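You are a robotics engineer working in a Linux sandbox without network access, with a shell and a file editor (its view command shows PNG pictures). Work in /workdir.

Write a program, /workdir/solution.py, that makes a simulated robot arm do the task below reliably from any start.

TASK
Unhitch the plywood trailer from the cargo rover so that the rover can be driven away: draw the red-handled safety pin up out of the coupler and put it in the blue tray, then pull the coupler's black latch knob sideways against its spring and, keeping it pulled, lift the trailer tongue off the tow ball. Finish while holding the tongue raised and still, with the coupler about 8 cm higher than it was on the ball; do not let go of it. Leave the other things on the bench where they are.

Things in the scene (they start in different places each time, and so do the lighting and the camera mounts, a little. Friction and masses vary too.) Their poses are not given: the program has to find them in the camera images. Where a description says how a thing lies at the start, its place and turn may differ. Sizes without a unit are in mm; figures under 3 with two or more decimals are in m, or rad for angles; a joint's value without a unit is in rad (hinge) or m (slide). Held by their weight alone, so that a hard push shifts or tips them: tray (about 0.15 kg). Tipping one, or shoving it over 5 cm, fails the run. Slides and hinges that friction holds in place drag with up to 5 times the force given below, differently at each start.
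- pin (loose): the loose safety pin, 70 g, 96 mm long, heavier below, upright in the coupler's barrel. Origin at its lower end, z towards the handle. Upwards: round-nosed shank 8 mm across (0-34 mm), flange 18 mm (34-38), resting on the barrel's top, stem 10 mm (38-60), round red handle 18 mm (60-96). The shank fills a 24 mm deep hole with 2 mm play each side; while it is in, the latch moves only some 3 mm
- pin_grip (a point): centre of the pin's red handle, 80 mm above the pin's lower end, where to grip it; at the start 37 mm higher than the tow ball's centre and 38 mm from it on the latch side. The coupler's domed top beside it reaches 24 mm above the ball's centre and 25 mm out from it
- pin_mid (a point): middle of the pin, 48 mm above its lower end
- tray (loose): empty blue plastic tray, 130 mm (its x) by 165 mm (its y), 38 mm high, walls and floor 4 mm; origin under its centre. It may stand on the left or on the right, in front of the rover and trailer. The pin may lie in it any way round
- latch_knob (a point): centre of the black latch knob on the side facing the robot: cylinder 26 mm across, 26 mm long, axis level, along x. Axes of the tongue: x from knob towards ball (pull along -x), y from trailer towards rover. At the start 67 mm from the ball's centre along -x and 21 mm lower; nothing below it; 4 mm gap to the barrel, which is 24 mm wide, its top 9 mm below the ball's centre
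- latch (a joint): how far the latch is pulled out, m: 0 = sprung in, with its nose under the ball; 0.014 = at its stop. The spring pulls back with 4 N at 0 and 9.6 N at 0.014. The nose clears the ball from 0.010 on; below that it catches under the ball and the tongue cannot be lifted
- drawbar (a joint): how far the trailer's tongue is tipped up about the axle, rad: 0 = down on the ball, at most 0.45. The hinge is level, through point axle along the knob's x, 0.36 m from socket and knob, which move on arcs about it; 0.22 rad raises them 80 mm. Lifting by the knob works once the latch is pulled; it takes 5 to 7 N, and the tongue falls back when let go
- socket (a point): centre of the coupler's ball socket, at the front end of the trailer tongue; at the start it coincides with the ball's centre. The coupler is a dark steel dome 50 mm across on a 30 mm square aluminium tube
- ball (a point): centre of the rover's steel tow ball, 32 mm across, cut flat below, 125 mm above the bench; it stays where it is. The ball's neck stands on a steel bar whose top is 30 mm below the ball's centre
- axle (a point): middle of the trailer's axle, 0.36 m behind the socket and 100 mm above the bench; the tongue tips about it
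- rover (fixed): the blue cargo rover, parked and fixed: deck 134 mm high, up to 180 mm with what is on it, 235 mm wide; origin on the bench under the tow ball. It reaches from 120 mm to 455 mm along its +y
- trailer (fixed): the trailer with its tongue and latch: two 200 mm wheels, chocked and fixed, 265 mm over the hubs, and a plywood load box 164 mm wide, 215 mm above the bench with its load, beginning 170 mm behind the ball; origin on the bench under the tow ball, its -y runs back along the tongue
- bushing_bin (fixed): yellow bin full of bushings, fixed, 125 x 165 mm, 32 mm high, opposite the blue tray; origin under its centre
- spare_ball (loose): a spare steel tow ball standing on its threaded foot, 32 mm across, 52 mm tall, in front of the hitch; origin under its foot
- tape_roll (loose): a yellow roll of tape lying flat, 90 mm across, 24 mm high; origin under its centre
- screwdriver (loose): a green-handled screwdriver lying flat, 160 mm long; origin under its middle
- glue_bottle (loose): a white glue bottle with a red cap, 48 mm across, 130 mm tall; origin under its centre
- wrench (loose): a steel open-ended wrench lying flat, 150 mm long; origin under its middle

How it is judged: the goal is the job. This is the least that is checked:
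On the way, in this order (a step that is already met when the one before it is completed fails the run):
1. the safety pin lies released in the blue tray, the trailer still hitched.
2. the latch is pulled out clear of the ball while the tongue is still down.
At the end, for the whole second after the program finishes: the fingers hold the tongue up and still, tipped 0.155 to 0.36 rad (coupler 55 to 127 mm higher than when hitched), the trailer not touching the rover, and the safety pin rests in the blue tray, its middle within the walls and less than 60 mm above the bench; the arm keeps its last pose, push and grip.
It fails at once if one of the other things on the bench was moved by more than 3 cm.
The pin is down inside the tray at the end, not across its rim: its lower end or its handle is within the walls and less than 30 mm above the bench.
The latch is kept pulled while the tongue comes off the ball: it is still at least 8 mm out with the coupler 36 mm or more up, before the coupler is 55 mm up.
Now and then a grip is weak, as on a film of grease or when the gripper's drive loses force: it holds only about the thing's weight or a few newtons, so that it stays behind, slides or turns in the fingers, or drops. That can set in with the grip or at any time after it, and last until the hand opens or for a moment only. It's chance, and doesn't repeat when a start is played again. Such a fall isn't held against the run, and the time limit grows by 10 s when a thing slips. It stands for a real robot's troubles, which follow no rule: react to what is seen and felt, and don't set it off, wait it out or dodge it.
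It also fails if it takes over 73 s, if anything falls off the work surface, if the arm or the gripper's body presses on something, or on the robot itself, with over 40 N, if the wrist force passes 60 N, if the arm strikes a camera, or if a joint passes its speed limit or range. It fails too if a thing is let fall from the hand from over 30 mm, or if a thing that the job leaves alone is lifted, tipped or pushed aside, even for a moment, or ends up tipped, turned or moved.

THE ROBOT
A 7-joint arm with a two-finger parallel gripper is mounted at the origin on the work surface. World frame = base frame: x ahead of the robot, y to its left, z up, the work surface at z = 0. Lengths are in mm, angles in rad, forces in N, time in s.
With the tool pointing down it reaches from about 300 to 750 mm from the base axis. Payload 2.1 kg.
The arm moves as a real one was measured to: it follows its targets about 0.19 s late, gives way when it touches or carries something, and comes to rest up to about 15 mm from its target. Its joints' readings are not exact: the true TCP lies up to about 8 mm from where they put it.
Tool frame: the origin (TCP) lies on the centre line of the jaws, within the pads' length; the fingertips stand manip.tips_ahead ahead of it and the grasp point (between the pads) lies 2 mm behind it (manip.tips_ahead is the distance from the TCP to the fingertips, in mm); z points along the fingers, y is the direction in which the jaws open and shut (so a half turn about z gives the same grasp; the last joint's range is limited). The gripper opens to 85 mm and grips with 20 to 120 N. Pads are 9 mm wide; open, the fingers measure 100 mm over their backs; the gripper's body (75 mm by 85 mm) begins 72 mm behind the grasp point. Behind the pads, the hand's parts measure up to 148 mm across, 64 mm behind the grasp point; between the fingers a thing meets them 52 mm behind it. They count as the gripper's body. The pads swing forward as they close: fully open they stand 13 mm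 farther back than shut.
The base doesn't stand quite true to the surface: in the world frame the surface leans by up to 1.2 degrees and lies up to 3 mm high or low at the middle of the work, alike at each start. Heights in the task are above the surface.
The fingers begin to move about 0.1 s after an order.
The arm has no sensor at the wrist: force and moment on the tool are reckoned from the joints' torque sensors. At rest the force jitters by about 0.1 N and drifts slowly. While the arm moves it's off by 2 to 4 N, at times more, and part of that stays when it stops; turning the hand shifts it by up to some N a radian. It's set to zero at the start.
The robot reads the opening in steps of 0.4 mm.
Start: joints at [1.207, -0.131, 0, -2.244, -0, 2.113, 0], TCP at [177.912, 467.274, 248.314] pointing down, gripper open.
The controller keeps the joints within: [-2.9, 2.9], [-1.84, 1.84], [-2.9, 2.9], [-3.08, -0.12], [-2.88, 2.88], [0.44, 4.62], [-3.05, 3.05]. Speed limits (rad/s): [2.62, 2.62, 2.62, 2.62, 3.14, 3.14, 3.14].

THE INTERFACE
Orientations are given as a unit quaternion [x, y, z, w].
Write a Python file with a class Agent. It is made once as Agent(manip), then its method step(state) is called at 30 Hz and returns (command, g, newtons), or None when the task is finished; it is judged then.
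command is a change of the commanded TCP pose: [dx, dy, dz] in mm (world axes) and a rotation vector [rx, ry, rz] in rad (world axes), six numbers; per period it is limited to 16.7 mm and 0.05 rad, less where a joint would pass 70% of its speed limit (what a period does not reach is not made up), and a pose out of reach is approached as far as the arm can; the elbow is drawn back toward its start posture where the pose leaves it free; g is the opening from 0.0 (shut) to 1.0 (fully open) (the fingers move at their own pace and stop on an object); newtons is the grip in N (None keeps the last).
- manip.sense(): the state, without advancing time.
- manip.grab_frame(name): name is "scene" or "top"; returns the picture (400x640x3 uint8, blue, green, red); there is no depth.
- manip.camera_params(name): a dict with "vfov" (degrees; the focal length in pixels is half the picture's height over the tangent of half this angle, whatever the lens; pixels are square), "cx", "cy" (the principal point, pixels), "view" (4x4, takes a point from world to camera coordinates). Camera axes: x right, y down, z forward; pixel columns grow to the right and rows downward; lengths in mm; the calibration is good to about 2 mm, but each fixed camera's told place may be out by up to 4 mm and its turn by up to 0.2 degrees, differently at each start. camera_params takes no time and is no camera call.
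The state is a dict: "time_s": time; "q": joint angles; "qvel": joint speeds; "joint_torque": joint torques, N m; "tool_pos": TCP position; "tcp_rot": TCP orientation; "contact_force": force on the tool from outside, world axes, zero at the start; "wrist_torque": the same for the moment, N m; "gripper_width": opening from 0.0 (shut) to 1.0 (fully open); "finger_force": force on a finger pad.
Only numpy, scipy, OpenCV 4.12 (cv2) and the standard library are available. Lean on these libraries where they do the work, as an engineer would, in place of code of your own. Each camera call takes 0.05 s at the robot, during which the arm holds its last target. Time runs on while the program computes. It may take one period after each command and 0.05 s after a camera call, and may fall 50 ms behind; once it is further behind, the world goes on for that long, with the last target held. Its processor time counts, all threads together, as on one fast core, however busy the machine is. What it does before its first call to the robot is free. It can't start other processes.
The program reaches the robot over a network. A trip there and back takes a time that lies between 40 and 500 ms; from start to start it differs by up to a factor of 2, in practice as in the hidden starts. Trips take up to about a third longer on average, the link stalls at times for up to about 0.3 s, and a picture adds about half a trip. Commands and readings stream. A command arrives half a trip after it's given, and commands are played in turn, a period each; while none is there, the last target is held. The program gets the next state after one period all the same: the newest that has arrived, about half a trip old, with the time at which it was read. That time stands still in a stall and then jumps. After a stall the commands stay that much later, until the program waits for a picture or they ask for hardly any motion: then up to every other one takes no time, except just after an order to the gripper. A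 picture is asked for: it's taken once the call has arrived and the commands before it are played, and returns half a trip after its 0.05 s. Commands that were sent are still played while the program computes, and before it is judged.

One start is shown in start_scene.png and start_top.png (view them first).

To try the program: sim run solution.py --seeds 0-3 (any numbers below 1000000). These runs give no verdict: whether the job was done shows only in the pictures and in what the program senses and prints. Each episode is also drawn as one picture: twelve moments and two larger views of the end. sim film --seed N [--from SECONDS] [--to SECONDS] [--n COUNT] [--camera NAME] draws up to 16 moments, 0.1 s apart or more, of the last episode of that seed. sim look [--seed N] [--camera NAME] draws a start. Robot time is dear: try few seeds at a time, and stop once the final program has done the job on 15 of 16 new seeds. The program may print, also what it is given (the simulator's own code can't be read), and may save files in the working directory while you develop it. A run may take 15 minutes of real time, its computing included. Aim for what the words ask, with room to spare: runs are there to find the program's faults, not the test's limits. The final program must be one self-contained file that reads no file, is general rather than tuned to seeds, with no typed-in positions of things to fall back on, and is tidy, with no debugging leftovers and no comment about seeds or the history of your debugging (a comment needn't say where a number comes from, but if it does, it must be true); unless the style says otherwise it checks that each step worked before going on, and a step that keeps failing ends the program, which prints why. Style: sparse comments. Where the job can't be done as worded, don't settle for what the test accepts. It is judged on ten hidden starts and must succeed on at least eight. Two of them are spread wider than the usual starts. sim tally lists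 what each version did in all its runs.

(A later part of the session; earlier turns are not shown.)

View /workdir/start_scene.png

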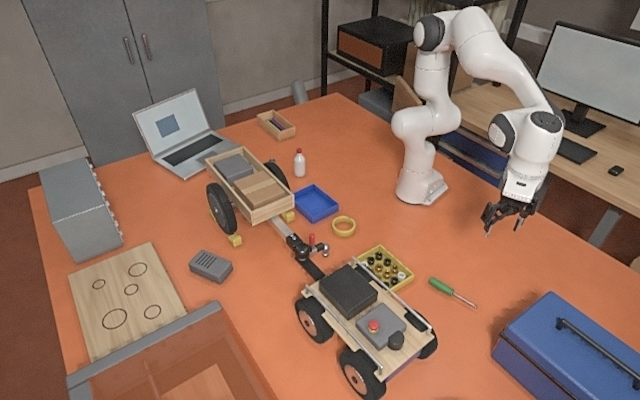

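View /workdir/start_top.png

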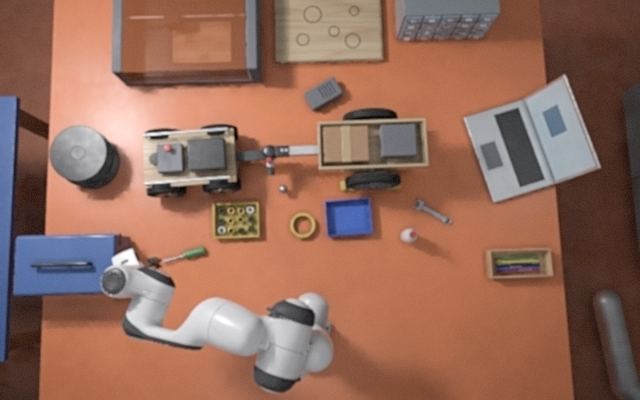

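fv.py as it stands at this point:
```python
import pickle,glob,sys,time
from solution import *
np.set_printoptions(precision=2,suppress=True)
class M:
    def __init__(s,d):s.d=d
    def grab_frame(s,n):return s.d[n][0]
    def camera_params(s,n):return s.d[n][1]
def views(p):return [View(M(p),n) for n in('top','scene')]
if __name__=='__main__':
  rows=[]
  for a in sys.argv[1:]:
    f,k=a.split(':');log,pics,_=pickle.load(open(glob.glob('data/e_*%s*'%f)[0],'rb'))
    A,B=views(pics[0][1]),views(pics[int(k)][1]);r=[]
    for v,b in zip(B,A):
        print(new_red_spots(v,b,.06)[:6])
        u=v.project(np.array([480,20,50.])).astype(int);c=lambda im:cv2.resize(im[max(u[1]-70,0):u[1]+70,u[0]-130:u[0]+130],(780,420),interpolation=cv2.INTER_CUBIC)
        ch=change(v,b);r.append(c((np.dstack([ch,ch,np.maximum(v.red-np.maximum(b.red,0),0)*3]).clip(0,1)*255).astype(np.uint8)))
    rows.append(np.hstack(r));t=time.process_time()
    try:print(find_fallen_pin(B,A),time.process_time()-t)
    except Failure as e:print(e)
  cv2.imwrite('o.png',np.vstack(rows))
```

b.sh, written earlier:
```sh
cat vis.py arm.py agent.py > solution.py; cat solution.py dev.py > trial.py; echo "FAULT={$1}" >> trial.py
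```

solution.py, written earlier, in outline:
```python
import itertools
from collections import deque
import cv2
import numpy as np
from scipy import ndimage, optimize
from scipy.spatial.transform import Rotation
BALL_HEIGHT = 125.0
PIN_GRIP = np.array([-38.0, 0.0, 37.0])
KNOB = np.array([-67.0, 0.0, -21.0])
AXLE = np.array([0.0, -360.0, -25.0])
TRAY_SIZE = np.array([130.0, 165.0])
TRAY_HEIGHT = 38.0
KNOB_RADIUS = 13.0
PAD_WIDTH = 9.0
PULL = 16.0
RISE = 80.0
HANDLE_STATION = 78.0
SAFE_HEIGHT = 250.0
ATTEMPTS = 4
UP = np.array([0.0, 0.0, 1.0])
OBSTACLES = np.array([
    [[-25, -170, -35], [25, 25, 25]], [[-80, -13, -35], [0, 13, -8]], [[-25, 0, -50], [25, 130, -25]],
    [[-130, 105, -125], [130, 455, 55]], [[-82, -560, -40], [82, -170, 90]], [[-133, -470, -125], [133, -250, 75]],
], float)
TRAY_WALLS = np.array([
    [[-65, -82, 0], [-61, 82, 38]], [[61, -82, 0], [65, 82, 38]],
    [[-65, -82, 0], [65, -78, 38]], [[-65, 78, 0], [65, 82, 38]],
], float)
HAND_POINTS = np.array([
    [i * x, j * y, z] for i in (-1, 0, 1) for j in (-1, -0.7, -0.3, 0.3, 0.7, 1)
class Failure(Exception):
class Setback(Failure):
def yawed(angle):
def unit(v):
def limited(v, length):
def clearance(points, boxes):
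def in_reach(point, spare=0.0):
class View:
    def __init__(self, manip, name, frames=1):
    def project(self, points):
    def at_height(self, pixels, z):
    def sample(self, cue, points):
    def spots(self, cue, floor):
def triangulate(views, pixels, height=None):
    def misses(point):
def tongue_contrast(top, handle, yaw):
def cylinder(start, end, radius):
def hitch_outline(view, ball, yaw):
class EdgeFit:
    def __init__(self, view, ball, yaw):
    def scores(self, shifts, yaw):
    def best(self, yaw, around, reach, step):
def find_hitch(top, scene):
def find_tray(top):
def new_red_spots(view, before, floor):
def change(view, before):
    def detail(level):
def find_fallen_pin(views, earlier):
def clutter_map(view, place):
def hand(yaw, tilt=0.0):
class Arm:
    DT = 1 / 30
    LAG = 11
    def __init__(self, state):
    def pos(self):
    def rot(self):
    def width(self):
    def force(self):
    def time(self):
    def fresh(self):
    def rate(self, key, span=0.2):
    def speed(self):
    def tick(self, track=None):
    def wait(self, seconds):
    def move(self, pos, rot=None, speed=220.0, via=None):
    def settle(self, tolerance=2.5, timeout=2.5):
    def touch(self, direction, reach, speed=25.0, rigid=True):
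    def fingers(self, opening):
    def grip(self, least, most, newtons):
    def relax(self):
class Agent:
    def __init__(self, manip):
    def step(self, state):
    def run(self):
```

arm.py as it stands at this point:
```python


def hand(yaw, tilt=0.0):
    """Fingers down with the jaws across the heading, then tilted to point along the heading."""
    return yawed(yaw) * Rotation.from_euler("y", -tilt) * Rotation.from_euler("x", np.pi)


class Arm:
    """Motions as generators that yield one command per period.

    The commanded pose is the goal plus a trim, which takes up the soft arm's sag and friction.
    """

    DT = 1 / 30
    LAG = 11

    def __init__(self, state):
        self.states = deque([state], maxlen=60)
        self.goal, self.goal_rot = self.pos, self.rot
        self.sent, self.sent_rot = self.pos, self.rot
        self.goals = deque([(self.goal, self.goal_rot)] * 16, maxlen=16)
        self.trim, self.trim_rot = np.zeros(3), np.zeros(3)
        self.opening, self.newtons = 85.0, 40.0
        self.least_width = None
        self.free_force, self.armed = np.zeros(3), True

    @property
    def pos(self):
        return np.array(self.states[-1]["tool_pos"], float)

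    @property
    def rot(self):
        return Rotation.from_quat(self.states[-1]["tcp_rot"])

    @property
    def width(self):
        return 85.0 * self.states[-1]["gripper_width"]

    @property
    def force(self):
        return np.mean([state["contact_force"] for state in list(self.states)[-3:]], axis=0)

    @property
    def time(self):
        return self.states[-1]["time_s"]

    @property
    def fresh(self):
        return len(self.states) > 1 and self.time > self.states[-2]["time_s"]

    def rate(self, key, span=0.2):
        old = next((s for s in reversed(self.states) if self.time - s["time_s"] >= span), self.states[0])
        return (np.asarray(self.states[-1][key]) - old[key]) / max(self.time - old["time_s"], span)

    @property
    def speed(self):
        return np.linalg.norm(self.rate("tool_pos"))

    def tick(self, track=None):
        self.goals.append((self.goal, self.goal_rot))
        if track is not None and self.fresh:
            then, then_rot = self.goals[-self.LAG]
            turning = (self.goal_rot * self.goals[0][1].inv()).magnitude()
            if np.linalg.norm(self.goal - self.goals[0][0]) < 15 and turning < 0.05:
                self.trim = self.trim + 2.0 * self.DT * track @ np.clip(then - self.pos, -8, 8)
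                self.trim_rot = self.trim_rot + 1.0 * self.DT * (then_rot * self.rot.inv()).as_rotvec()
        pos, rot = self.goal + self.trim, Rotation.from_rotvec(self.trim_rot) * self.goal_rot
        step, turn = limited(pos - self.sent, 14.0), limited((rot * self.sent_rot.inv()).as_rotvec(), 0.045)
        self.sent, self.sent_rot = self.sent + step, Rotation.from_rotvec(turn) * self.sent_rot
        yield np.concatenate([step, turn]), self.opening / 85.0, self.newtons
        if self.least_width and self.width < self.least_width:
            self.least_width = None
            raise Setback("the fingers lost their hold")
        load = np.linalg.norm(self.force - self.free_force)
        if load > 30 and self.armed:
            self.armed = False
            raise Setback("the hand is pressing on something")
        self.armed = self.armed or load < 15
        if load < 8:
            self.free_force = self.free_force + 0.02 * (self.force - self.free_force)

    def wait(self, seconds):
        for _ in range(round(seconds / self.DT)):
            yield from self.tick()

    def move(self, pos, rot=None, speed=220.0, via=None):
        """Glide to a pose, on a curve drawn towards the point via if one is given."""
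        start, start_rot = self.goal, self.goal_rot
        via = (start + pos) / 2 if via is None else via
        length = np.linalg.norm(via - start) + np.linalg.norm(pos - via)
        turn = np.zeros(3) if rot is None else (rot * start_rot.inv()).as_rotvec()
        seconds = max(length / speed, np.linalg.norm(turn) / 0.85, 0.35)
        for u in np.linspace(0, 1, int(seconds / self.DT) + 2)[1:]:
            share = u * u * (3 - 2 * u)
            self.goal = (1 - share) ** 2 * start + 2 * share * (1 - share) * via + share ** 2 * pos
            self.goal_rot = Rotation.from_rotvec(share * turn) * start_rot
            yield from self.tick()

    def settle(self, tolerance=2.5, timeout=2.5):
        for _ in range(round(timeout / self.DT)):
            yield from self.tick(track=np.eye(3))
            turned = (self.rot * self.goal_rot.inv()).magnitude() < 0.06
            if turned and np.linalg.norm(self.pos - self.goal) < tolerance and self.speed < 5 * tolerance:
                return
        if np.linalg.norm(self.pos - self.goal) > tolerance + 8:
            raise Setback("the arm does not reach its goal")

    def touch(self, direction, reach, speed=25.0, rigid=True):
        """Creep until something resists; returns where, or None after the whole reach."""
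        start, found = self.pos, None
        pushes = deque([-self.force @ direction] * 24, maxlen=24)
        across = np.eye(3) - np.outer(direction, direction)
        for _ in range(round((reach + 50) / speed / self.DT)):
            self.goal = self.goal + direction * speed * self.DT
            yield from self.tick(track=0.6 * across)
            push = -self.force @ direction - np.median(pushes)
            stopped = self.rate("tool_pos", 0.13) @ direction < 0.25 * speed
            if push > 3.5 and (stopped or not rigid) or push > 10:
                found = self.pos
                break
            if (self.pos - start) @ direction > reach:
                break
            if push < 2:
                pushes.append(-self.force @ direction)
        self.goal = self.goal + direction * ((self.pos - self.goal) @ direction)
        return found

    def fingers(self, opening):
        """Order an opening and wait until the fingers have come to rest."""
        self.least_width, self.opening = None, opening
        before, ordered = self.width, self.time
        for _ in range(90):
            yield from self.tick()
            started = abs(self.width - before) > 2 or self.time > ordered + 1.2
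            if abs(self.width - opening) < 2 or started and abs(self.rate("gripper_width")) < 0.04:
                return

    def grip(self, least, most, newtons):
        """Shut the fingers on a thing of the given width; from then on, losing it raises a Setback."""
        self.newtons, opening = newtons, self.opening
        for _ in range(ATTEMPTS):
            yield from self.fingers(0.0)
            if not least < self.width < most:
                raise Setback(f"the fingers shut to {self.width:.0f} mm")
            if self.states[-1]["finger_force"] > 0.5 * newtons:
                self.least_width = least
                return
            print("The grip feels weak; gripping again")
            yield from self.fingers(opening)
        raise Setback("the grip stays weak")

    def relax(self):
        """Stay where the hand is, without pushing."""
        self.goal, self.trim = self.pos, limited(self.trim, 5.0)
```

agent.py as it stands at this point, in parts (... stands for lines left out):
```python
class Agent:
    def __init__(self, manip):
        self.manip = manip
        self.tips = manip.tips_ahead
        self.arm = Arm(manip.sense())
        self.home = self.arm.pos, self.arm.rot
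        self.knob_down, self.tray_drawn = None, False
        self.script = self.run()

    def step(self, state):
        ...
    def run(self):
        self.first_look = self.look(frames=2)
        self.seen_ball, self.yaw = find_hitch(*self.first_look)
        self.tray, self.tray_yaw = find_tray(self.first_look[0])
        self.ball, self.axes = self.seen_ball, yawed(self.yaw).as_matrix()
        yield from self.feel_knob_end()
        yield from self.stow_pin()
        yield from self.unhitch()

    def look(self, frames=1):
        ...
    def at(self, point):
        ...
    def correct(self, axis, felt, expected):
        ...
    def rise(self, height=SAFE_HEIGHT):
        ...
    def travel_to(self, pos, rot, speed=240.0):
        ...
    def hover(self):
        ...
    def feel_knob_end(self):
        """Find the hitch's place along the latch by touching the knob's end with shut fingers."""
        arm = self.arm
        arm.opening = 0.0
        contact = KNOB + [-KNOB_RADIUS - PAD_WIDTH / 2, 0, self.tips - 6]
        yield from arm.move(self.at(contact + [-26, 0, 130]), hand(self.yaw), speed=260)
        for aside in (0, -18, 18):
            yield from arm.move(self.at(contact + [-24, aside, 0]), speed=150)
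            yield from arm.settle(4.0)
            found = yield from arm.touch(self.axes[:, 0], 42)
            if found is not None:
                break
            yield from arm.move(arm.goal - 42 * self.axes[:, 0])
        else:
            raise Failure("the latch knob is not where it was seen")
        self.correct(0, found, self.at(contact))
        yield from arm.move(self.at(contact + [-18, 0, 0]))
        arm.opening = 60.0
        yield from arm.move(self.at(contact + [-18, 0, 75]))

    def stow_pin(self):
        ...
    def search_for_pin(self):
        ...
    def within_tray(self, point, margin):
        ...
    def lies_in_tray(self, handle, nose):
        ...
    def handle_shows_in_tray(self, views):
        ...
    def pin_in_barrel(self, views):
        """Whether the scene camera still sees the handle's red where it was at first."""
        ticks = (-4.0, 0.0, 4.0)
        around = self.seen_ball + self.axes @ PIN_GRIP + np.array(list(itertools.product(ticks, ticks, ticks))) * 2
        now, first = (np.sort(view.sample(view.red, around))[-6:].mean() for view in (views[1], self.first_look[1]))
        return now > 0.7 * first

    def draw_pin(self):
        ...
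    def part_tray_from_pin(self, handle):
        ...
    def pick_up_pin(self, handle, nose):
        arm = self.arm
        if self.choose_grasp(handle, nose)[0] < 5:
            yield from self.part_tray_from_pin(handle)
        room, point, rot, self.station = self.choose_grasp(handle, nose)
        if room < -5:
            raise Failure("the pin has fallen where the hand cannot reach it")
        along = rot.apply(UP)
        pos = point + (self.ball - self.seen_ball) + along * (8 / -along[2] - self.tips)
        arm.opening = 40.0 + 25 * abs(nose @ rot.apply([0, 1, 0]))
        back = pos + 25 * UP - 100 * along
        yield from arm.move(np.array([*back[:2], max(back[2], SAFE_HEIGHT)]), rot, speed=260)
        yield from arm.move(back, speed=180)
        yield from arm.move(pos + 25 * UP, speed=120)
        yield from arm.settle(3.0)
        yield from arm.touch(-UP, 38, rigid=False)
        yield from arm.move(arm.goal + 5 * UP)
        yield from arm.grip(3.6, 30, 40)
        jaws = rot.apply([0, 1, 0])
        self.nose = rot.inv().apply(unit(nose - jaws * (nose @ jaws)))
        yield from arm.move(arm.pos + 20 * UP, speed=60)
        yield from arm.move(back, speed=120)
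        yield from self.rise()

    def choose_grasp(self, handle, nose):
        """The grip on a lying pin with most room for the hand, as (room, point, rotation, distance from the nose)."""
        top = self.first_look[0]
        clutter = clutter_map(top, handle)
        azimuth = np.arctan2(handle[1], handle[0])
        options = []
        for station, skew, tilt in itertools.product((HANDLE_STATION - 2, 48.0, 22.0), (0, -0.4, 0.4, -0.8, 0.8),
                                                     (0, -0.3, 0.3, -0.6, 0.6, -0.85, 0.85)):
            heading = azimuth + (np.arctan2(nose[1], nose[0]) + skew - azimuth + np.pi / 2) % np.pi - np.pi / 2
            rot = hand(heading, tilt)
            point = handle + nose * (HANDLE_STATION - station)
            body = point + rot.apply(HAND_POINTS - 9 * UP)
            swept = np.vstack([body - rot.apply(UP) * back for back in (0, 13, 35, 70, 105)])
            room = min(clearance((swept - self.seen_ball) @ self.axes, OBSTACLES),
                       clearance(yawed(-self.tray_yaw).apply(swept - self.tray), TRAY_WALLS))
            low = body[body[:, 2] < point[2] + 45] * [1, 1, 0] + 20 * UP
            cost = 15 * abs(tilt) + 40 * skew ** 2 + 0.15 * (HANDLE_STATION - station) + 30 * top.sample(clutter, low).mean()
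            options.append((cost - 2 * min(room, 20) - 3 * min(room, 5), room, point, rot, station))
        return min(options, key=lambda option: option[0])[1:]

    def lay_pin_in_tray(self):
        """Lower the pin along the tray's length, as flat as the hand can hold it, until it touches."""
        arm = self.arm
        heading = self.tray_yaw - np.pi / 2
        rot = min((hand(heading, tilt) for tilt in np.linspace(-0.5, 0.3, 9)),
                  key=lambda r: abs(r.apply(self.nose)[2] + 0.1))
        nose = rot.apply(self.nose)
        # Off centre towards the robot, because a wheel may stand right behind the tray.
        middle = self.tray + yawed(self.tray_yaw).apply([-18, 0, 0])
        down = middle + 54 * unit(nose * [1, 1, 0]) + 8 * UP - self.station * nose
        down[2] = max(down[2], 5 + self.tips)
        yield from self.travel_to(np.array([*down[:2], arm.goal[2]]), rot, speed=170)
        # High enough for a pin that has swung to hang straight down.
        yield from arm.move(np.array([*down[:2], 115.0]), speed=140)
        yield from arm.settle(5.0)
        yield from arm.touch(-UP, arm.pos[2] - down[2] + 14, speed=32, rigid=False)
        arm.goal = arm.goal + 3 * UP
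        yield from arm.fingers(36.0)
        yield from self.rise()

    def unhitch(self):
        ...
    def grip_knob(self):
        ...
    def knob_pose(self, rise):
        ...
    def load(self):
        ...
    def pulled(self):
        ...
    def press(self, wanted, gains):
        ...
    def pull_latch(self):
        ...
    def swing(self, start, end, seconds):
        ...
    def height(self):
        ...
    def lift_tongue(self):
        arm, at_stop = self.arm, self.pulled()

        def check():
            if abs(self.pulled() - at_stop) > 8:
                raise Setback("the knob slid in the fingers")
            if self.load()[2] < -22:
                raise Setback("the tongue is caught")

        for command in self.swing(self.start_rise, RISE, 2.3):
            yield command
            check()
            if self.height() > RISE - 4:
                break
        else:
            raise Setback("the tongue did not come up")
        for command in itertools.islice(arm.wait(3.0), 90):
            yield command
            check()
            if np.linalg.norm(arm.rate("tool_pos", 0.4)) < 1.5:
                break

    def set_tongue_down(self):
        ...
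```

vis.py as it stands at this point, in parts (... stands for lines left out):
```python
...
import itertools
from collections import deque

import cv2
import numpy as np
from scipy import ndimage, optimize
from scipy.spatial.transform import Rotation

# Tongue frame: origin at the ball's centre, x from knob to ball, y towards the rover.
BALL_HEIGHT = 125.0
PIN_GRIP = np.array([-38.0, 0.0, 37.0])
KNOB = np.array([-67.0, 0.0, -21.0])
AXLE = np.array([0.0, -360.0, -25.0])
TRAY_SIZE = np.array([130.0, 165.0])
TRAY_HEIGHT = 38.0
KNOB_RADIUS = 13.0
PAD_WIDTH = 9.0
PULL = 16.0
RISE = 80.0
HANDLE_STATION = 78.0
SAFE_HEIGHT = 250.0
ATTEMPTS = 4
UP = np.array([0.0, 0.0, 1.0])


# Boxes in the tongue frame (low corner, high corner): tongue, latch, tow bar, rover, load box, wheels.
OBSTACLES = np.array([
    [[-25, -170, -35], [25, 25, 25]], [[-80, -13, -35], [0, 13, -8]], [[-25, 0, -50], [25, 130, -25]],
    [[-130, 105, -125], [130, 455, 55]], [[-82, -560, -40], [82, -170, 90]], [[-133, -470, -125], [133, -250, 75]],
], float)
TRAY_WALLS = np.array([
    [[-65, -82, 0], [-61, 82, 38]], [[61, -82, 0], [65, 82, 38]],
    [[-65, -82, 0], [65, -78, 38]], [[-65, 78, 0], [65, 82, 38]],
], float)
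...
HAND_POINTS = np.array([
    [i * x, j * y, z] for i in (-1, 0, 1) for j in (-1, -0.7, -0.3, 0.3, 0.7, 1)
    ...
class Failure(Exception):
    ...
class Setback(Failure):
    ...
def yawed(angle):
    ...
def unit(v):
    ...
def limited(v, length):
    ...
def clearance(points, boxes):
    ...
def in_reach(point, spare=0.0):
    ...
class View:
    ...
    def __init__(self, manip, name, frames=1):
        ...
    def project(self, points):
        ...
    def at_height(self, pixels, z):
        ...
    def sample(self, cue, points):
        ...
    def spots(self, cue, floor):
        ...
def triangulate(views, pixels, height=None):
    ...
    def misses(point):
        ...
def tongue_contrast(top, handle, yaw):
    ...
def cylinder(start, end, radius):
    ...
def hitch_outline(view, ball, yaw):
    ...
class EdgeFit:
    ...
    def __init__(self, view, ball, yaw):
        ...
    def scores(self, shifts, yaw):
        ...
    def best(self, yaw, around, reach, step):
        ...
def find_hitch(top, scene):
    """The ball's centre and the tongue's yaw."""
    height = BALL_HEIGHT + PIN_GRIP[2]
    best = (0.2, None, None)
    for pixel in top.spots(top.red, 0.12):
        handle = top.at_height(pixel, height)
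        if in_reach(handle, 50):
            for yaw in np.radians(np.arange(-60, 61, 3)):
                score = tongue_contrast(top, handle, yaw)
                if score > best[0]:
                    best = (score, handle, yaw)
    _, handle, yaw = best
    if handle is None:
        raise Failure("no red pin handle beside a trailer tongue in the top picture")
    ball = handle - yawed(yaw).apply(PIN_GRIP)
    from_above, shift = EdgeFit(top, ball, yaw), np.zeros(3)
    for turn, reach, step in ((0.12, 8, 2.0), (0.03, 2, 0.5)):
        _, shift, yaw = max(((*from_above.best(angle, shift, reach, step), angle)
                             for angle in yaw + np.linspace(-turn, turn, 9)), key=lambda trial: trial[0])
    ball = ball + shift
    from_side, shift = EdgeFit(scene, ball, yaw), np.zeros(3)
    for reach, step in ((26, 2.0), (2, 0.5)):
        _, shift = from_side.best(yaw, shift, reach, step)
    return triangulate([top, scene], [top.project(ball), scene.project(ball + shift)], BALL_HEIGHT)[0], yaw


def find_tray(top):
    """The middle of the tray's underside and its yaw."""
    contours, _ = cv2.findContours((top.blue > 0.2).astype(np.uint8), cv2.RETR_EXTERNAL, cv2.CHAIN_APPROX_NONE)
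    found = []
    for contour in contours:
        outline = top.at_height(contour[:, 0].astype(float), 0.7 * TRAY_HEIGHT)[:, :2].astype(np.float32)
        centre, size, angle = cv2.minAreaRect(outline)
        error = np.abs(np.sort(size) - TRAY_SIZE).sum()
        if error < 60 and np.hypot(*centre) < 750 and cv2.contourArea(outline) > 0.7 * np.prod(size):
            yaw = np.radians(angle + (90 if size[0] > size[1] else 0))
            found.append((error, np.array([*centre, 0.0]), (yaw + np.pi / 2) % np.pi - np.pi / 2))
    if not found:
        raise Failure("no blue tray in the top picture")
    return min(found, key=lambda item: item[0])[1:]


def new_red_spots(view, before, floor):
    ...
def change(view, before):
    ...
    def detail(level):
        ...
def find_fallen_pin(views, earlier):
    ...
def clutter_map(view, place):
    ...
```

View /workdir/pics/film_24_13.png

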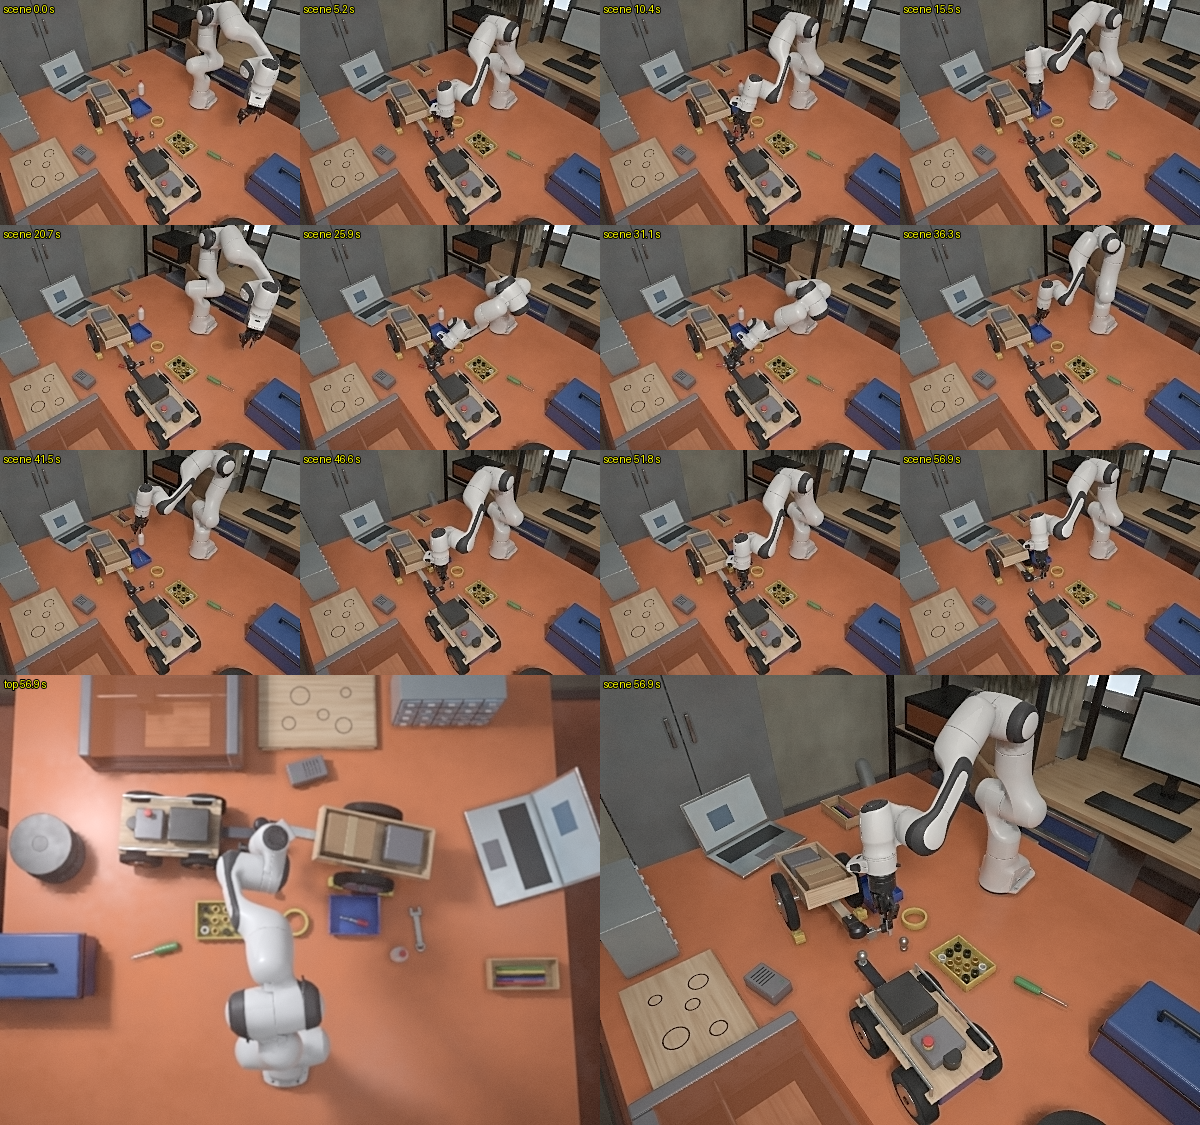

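```bash
cd /workdir; python3 - <<'E'
s=open('arm.py').read()
s=s.replace('''speed=25.0, rigid=True):
        """Creep until something resists; returns where, or None after the whole reach."""''','''speed=25.0, gentle_after=np.inf):
        """Creep until something stops the hand; returns where, or None after the whole reach.

        Beyond the distance gentle_after, a light push counts even if the hand is still moving.
        """''')
s=s.replace('''            stopped = self.rate("tool_pos", 0.13) @ direction < 0.25 * speed
            if push > 3.5 and (stopped or not rigid) or push > 10:''','''            gone = (self.pos - start) @ direction
            stopped = gone > 4 and self.rate("tool_pos", 0.13) @ direction < 0.25 * speed
            if push > 3.5 and (stopped or gone > gentle_after) or push > 10:''').replace("if (self.pos - start) @ direction > reach:","if gone > reach:")
s=s.replace("            if push < 2:\n","            if push < 3:\n")
open('arm.py','w').write(s)
s=open('agent.py').read()
s=s.replace("arm.touch(-UP, 38, rigid=False)","arm.touch(-UP, 38, gentle_after=4)")
s=s.replace("        yield from arm.touch(-UP, arm.pos[2] - down[2] + 14, speed=32, rigid=False)","        gap = arm.pos[2] - down[2]\n        yield from arm.touch(-UP, gap + 14, speed=32, gentle_after=gap - 12)")
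s=s.replace('''        self.correct(0, found, self.at(contact))
''','''        self.ball = self.ball + aside * self.axes[:, 1]
        self.correct(0, found, self.at(contact))
''').replace("(0, -18, 18)","(0, -16, 16)")
s=s.replace("yield from arm.move(back, speed=120)\n","yield from arm.move(back - 40 * along * [1, 1, 0], speed=120)\n")
s=s.replace('''        ticks = (-4.0, 0.0, 4.0)
        around = self.seen_ball + self.axes @ PIN_GRIP + np.array(list(itertools.product(ticks, ticks, ticks))) * 2
''','''        around = self.seen_ball + self.axes @ PIN_GRIP + np.array(list(itertools.product((-8, 0, 8), repeat=3)))
''')
s=s.replace("itertools.islice(arm.wait(3.0), 90)","arm.wait(3.0)")
s=s.replace('''            cost = 15 * abs(tilt) + 40 * skew ** 2 + 0.15 * (HANDLE_STATION - station) + 30 * top.sample(clutter, low).mean()
            options.append((cost - 2 * min(room, 20) - 3 * min(room, 5), room, point, rot, station))
''','''            awkward = 15 * abs(tilt) + 40 * skew ** 2 + 0.15 * (HANDLE_STATION - station)
            crowded = 30 * top.sample(clutter, low).mean() - 2 * min(room, 20) - 3 * min(room, 5)
            options.append((awkward + crowded, room, point, rot, station))
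''')
s=s.replace("        self.knob_down, self.tray_drawn = None, False\n","        self.knob_down = None\n        self.tray_drawn = False\n")
open('agent.py','w').write(s)
s=open('vis.py').read()
s=s.replace('''    contours, _ = cv2.findContours((top.blue > 0.2).astype(np.uint8), cv2.RETR_EXTERNAL, cv2.CHAIN_APPROX_NONE)
    found = []
    for contour in contours:
''','''    masks = [(top.blue > level).astype(np.uint8) for level in (0.06, 0.12, 0.2, 0.3)]
    contours = [c for mask in masks for c in cv2.findContours(mask, cv2.RETR_EXTERNAL, cv2.CHAIN_APPROX_NONE)[0]]
    found = []
    for contour in (c for c in contours if len(c) > 60):
''').replace("if error < 60 and np.hypot(*centre) < 750 and","if error < 60 and in_reach(np.array(centre)) and")
s=s.replace("PULL = 16.0\nRISE = 80.0\nHANDLE_STATION = 78.0\n","HANDLE_STATION = 78.0  # from the pin's nose to the middle of its handle\nPULL = 16.0  # N, enough to hold the latch against its stop\nRISE = 80.0\n").replace("\n\n\n# Boxes","\n\n# Boxes")
s=s.replace("# Tongue frame:","# Lengths in mm. Tongue frame:")
open('vis.py','w').write(s)
E
sh b.sh ""; for s in $(seq 500 535); do sim look --seed $s --camera top; done | awk '{print $2}' > looks.txt
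cat > lt.py <<'E'
from fv import *
import solution
log,pics,_=pickle.load(open(glob.glob('data/e_*722867*')[0],'rb'));p=dict(pics[0][1]);T=[]
for f in open('looks.txt').read().split()+['pics/look_%d.png'%i for i in range(3,15)]:
    p['top']=(cv2.imread(f),p['top'][1]);top=views(p)[0]
    sc=sorted([max((tongue_contrast(top,top.at_height(px,162.),y),y) for y in np.radians(np.arange(-60,61,3)))[0] for px in top.spots(top.red,.12) if in_reach(top.at_height(px,162.),50)])[::-1]
    b,y=find_hitch(top,top);t,ty=find_tray(top);print(np.array(sc[:3]),len(sc),b.round(),round(np.degrees(y)),t.round(),round(np.degrees(ty)))
    im=cv2.resize(p['top'][0],None,fx=2,fy=2)
    for q in [b+yawed(y).apply(v) for v in(PIN_GRIP,KNOB,[0,-150,0],[0,-400,60])]+[t+yawed(ty).apply([i*65,j*82,38]) for i in(-1,1) for j in(-1,1)]:
        cv2.circle(im,tuple((top.project(q)*2+1).astype(int).tolist()),2,(0,255,0),-1)
    T.append(cv2.resize(im[180:520,380:900],(338,221),interpolation=cv2.INTER_AREA))
cv2.imwrite('o.png',np.vstack([np.hstack(T[i:i+6]) for i in range(0,48,6)]))
E
python3 lt.py
```

View /workdir/o.png

```text
[0.49 0.17 0.17] 11 [711. 107. 125.] -4 [441. 238.   0.] 1
[0.49 0.33 0.27] 10 [675.  30. 125.] -3 [427. 212.   0.] -1
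[0.51 0.28 0.23] 13 [617.  21. 125.] -7 [438. 321.   0.] 1
[0.57 0.26 0.21] 13 [639. -18. 125.] -1 [413. 202.   0.] 0
[0.56 0.3  0.24] 13 [558. -25. 125.] -10 [437. 362.   0.] 1
[0.54 0.28 0.21] 13 [681. 105. 125.] 3 [394. 182.   0.] 4
[0.54 0.29 0.25] 14 [653.  61. 125.] -7 [ 371. -185.    0.] -1
[0.51 0.21 0.17] 12 [ 564. -147.  125.] -25 [478. 251.   0.] -1
[0.5  0.21 0.19] 12 [624. -17. 125.] -7 [ 362. -194.    0.] -1
[0.55 0.26 0.2 ] 8 [672. 127. 125.] -6 [421. 248.   0.] -2
[0.51 0.19 0.19] 18 [626. 132. 125.] 7 [395. 230.   0.] 0
[0.55 0.33 0.33] 12 [703. 130. 125.] -9 [431. 302.   0.] 3
[0.53 0.3  0.16] 8 [660. 139. 125.] -4 [ 438. -181.    0.] -1
[0.48 0.27 0.22] 13 [667. -19. 125.] -9 [ 393. -223.    0.] -2
[0.5  0.21 0.2 ] 15 [646.  99. 125.] 3 [ 384. -261.    0.] -2
[0.53 0.27 0.22] 11 [691. -18. 125.] -12 [476. -88.   0.] 2
[0.51 0.28 0.26] 13 [593.  80. 125.] 0 [ 369. -154.    0.] -1
[0.53 0.27 0.22] 11 [ 641. -103.  125.] -17 [475. 293.   0.] -2
[0.56 0.28 0.11] 9 [635. 135. 125.] 2 [410. 160.   0.] 2
[0.49 0.17 0.17] 11 [581. -62. 125.] -14 [379. 304.   0.] -1
[0.55 0.31 0.24] 20 [706. 110. 125.] -6 [463. 292.   0.] 1
[0.5  0.2  0.19] 17 [618. 156. 125.] 7 [373. 226.   0.] 5
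[0.55 0.28 0.27] 11 [673.  73. 125.] -7 [442. 255.   0.] -1
[0.49 0.25 0.17] 15 [621. 188. 125.] 3 [377. 169.   0.] -2
[0.58 0.29 0.27] 13 [592.   6. 125.] -2 [ 415. -133.    0.] 4
[0.59 0.34 0.27] 15 [653.  26. 125.] -3 [386. 223.   0.] 0
[0.47 0.17 0.16] 15 [675.  62. 125.] 6 [400. 220.   0.] 4
[0.57 0.52 0.26] 15 [586. -38. 125.] -9 [436. 343.   0.] -1
[0.52 0.28 0.22] 17 [659.  34. 125.] -1 [404. 171.   0.] -3
[0.51 0.25 0.24] 11 [697.  39. 125.] -7 [425. 223.   0.] -1
[0.51 0.31 0.21] 16 [628.  30. 125.] 1 [ 385. -276.    0.] 2
[0.52 0.34 0.3 ] 16 [617. 222. 125.] 4 [409. 221.   0.] -3
[0.52 0.35 0.31] 14 [682.  81. 125.] -2 [409. 259.   0.] -1
[0.46 0.17 0.16] 13 [672. -52. 125.] -13 [447. 343.   0.] -8
[0.57 0.28 0.24] 13 [676. 179. 125.] -3 [ 413. -102.    0.] -1
[0.4  0.2  0.19] 17 [624. -89. 125.] -17 [426. 303.   0.] -6
[0.53 0.21 0.2 ] 12 [646.  -7. 125.] 0 [432. 230.   0.] 1
[0.57 0.28 0.23] 11 [605.  61. 125.] -10 [379. 230.   0.] 3
[0.51 0.29 0.28] 15 [717.  87. 125.] -2 [455. 188.   0.] 4
[0.52 0.21 0.13] 12 [667.  83. 125.] -7 [ 404. -234.    0.] -1
[0.56 0.26 0.23] 17 [687. -25. 125.] -3 [478. 216.   0.] -1
[0.47 0.19 0.19] 19 [678.  16. 125.] -10 [424. 185.   0.] 4
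[0.54 0.31 0.24] 16 [607. -17. 125.] 6 [ 382. -246.    0.] 6
[0.51 0.18 0.17] 19 [614. -73. 125.] 2 [390. 258.   0.] -8
[0.57 0.38 0.31] 15 [633.  91. 125.] -1 [398. 184.   0.] -7
[0.51 0.19 0.17] 12 [682.  88. 125.] -6 [438. 217.   0.] 0
[0.55 0.21 0.18] 19 [605. 147. 125.] 15 [ 429. -287.    0.] 3
[0.46 0.28 0.25] 12 [669.  20. 125.] -9 [ 401. -257.    0.] 3
```

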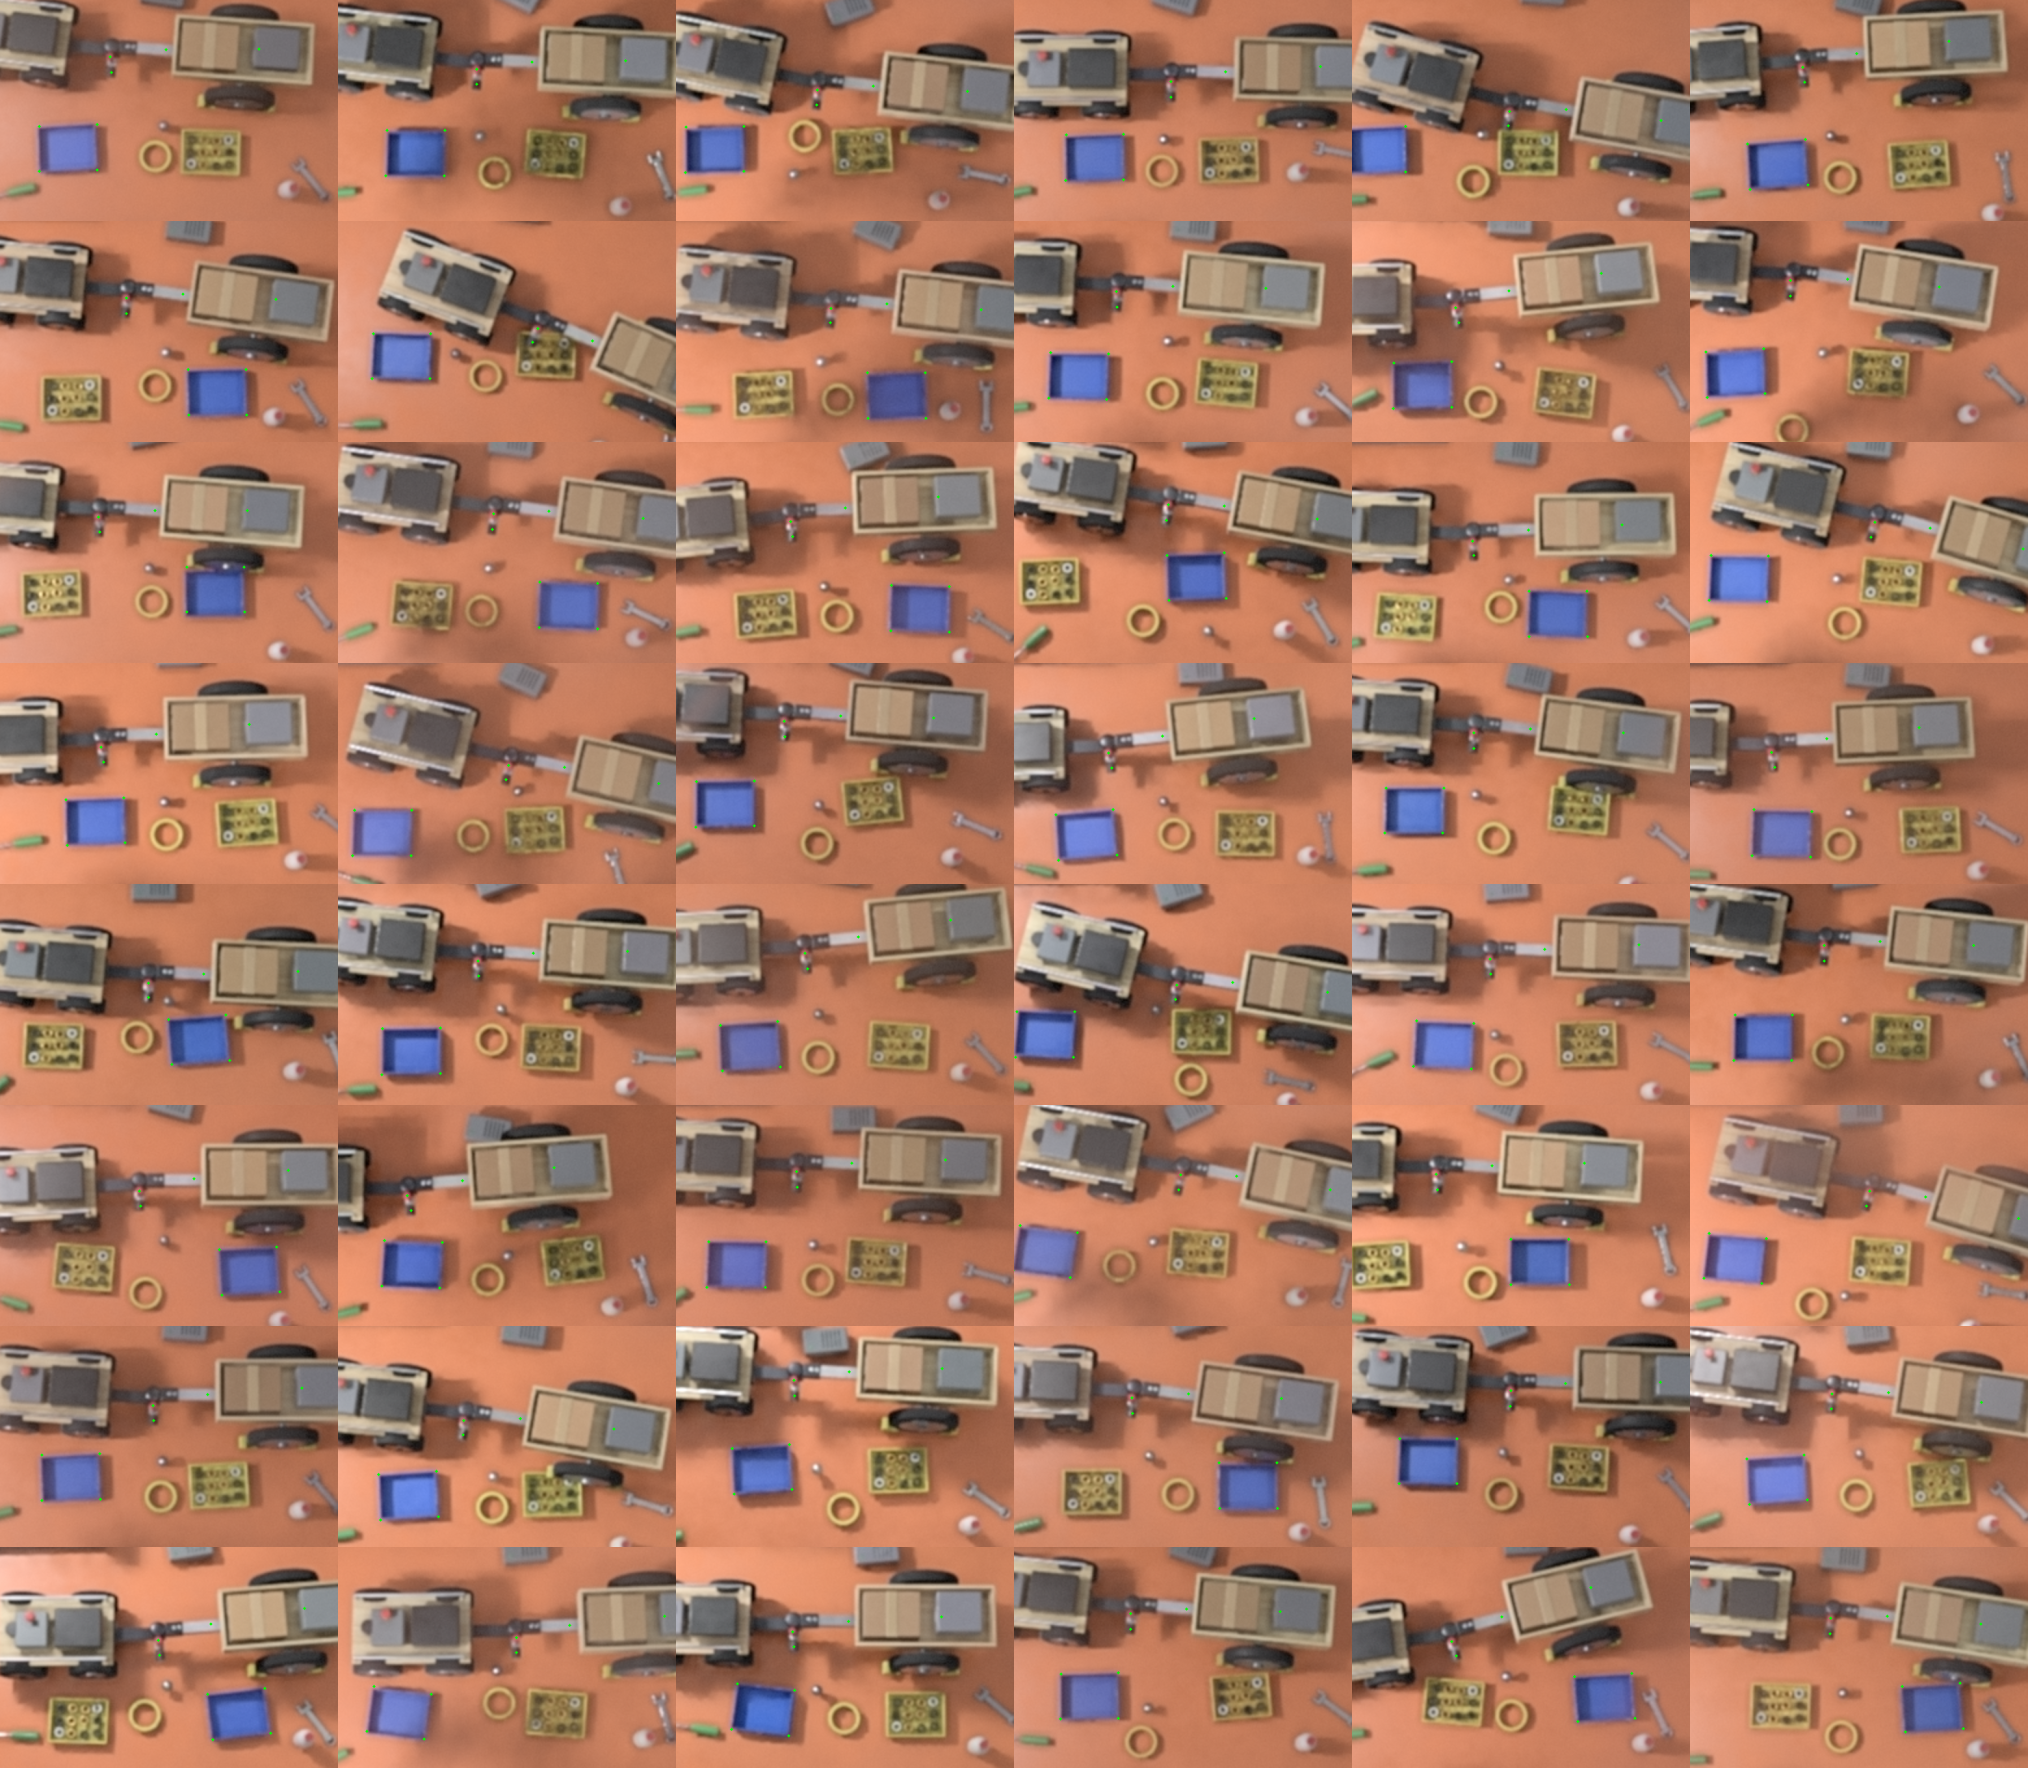

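```bash
cd /workdir; python3 - <<'E'
s=open('vis.py').read()
s=s.replace('''    best = (0.2, None, None)
    for pixel in top.spots(top.red, 0.12):
        handle = top.at_height(pixel, height)
        if in_reach(handle, 50):
            for yaw in np.radians(np.arange(-60, 61, 3)):
                score = tongue_contrast(top, handle, yaw)
''','''    best = (0.35, None, None)
    for pixel in top.spots(top.red, 0.12):
        handle = top.at_height(pixel, height)
        if in_reach(handle, 50):
            redness = min(top.sample(top.red, handle[None])[0], 0.3)
            for yaw in np.radians(np.arange(-60, 61, 3)):
                score = tongue_contrast(top, handle, yaw) + 0.6 * redness
''')
open('vis.py','w').write(s)
s=open('agent.py').read()
s=s.replace('''        yield from self.unhitch()
''','''        yield from self.unhitch()
        print(f"Done: latch {self.pulled():.0f} mm out, tongue held {self.height():.0f} mm up")
''')
open('agent.py','w').write(s)
E
sh b.sh ""; python3 - <<'E'
from fv import *
log,pics,_=pickle.load(open(glob.glob('data/e_*722867*')[0],'rb'));p=dict(pics[0][1]);m=[]
for i,f in enumerate(open('looks.txt').read().split()):
    p['top']=(cv2.imread(f),p['top'][1]);top=views(p)[0];c=[]
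    for px in top.spots(top.red,.12):
        h=top.at_height(px,162.)
        if in_reach(h,50):c.append((max(tongue_contrast(top,h,y) for y in np.radians(np.arange(-60,61,3)))+.6*min(top.sample(top.red,h[None])[0],.3),h))
    c.sort(key=lambda x:-x[0]);m.append((round(float(c[0][0]),2),round(float(c[1][0]),2)))
    if i==27:print(c[:2])
print(m)
E
sim run trial.py --seeds 507-508;sim run trial.py --seeds 512
```

```text
[(np.float32(0.75386685), array([549.62, -33.51, 162.  ])), (np.float32(0.64907646), array([417.97, 404.4 , 162.  ]))]
[(0.67, 0.35), (0.67, 0.47), (0.69, 0.41), (0.75, 0.37), (0.74, 0.39), (0.72, 0.38), (0.72, 0.4), (0.69, 0.32), (0.68, 0.33), (0.73, 0.37), (0.69, 0.32), (0.73, 0.46), (0.71, 0.42), (0.66, 0.41), (0.68, 0.35), (0.71, 0.38), (0.69, 0.42), (0.71, 0.36), (0.74, 0.4), (0.67, 0.32), (0.73, 0.44), (0.68, 0.35), (0.73, 0.41), (0.67, 0.33), (0.76, 0.4), (0.77, 0.46), (0.65, 0.31), (0.75, 0.65), (0.7, 0.37), (0.69, 0.37), (0.69, 0.44), (0.7, 0.44), (0.7, 0.41), (0.64, 0.32), (0.75, 0.39), (0.57, 0.33)]
seed 507: ran (38.81 s, 0.18 s of it while the program computed)
  peaks (forces smoothed over 0.04 s; joint_speed as a share of its limit): {'wrist_N': 19.16, 'joint_speed': 0.42}
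  printed:
    [37.2] Done: latch 17 mm out, tongue held 86 mm up
    [37.2] data/e_1799229076450.pkl ball [ 549.1 -140.   125.6] dx [ 2.8 -5.5  0. ] yaw -24.4 tray [462. 264.   0.] dz 3.0 end [-84.8 -11.3  65. ] w 22.6
    [37.2] qv [0.28 0.29 0.12 0.18 0.23 0.42 0.38] at stow_pin/draw_pin/move q5 -0.27 1.1 q4 -2.61
seed 508: ran (34.36 s, 0.14 s of it while the program computed)
  peaks (forces smoothed over 0.04 s; joint_speed as a share of its limit): {'wrist_N': 18.07, 'joint_speed': 0.45}
  printed:
    [32.9] Done: latch 17 mm out, tongue held 80 mm up
    [32.9] data/e_1799229068583.pkl ball [634.8  -5.  125.9] dx [ 5.8 -5.3  0. ] yaw -6.4 tray [ 371. -180.    0.] dz 3.8 end [-83.8  -9.1  59.7] w 22.3
    [32.9] qv [0.22 0.25 0.12 0.17 0.12 0.45 0.14] at stow_pin/draw_pin/move q5 -0.13 0.51 q4 -2.45
seed 507 drawn, picture: /workdir/pics/film_26_507.png
seed 508 drawn, picture: /workdir/pics/film_26_508.png
2 run
seed 512: ran (33.96 s, 0.07 s of it while the program computed)
  peaks (forces smoothed over 0.04 s; joint_speed as a share of its limit): {'wrist_N': 18.33, 'joint_speed': 0.43}
  printed:
    [32.5] Done: latch 17 mm out, tongue held 88 mm up
    [32.5] data/e_1799229143637.pkl ball [644.4 124.1 123.8] dx [ 1.8 -1.2  0. ] yaw -2.6 tray [ 430. -198.    0.] dz 5.4 end [-84.3 -10.6  69.4] w 22.3
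    [32.5] qv [0.19 0.23 0.13 0.17 0.2  0.43 0.16] at stow_pin/draw_pin/move q5 -0.24 0.49 q4 -2.43
seed 512 drawn, picture: /workdir/pics/film_27_512.png
1 run
```

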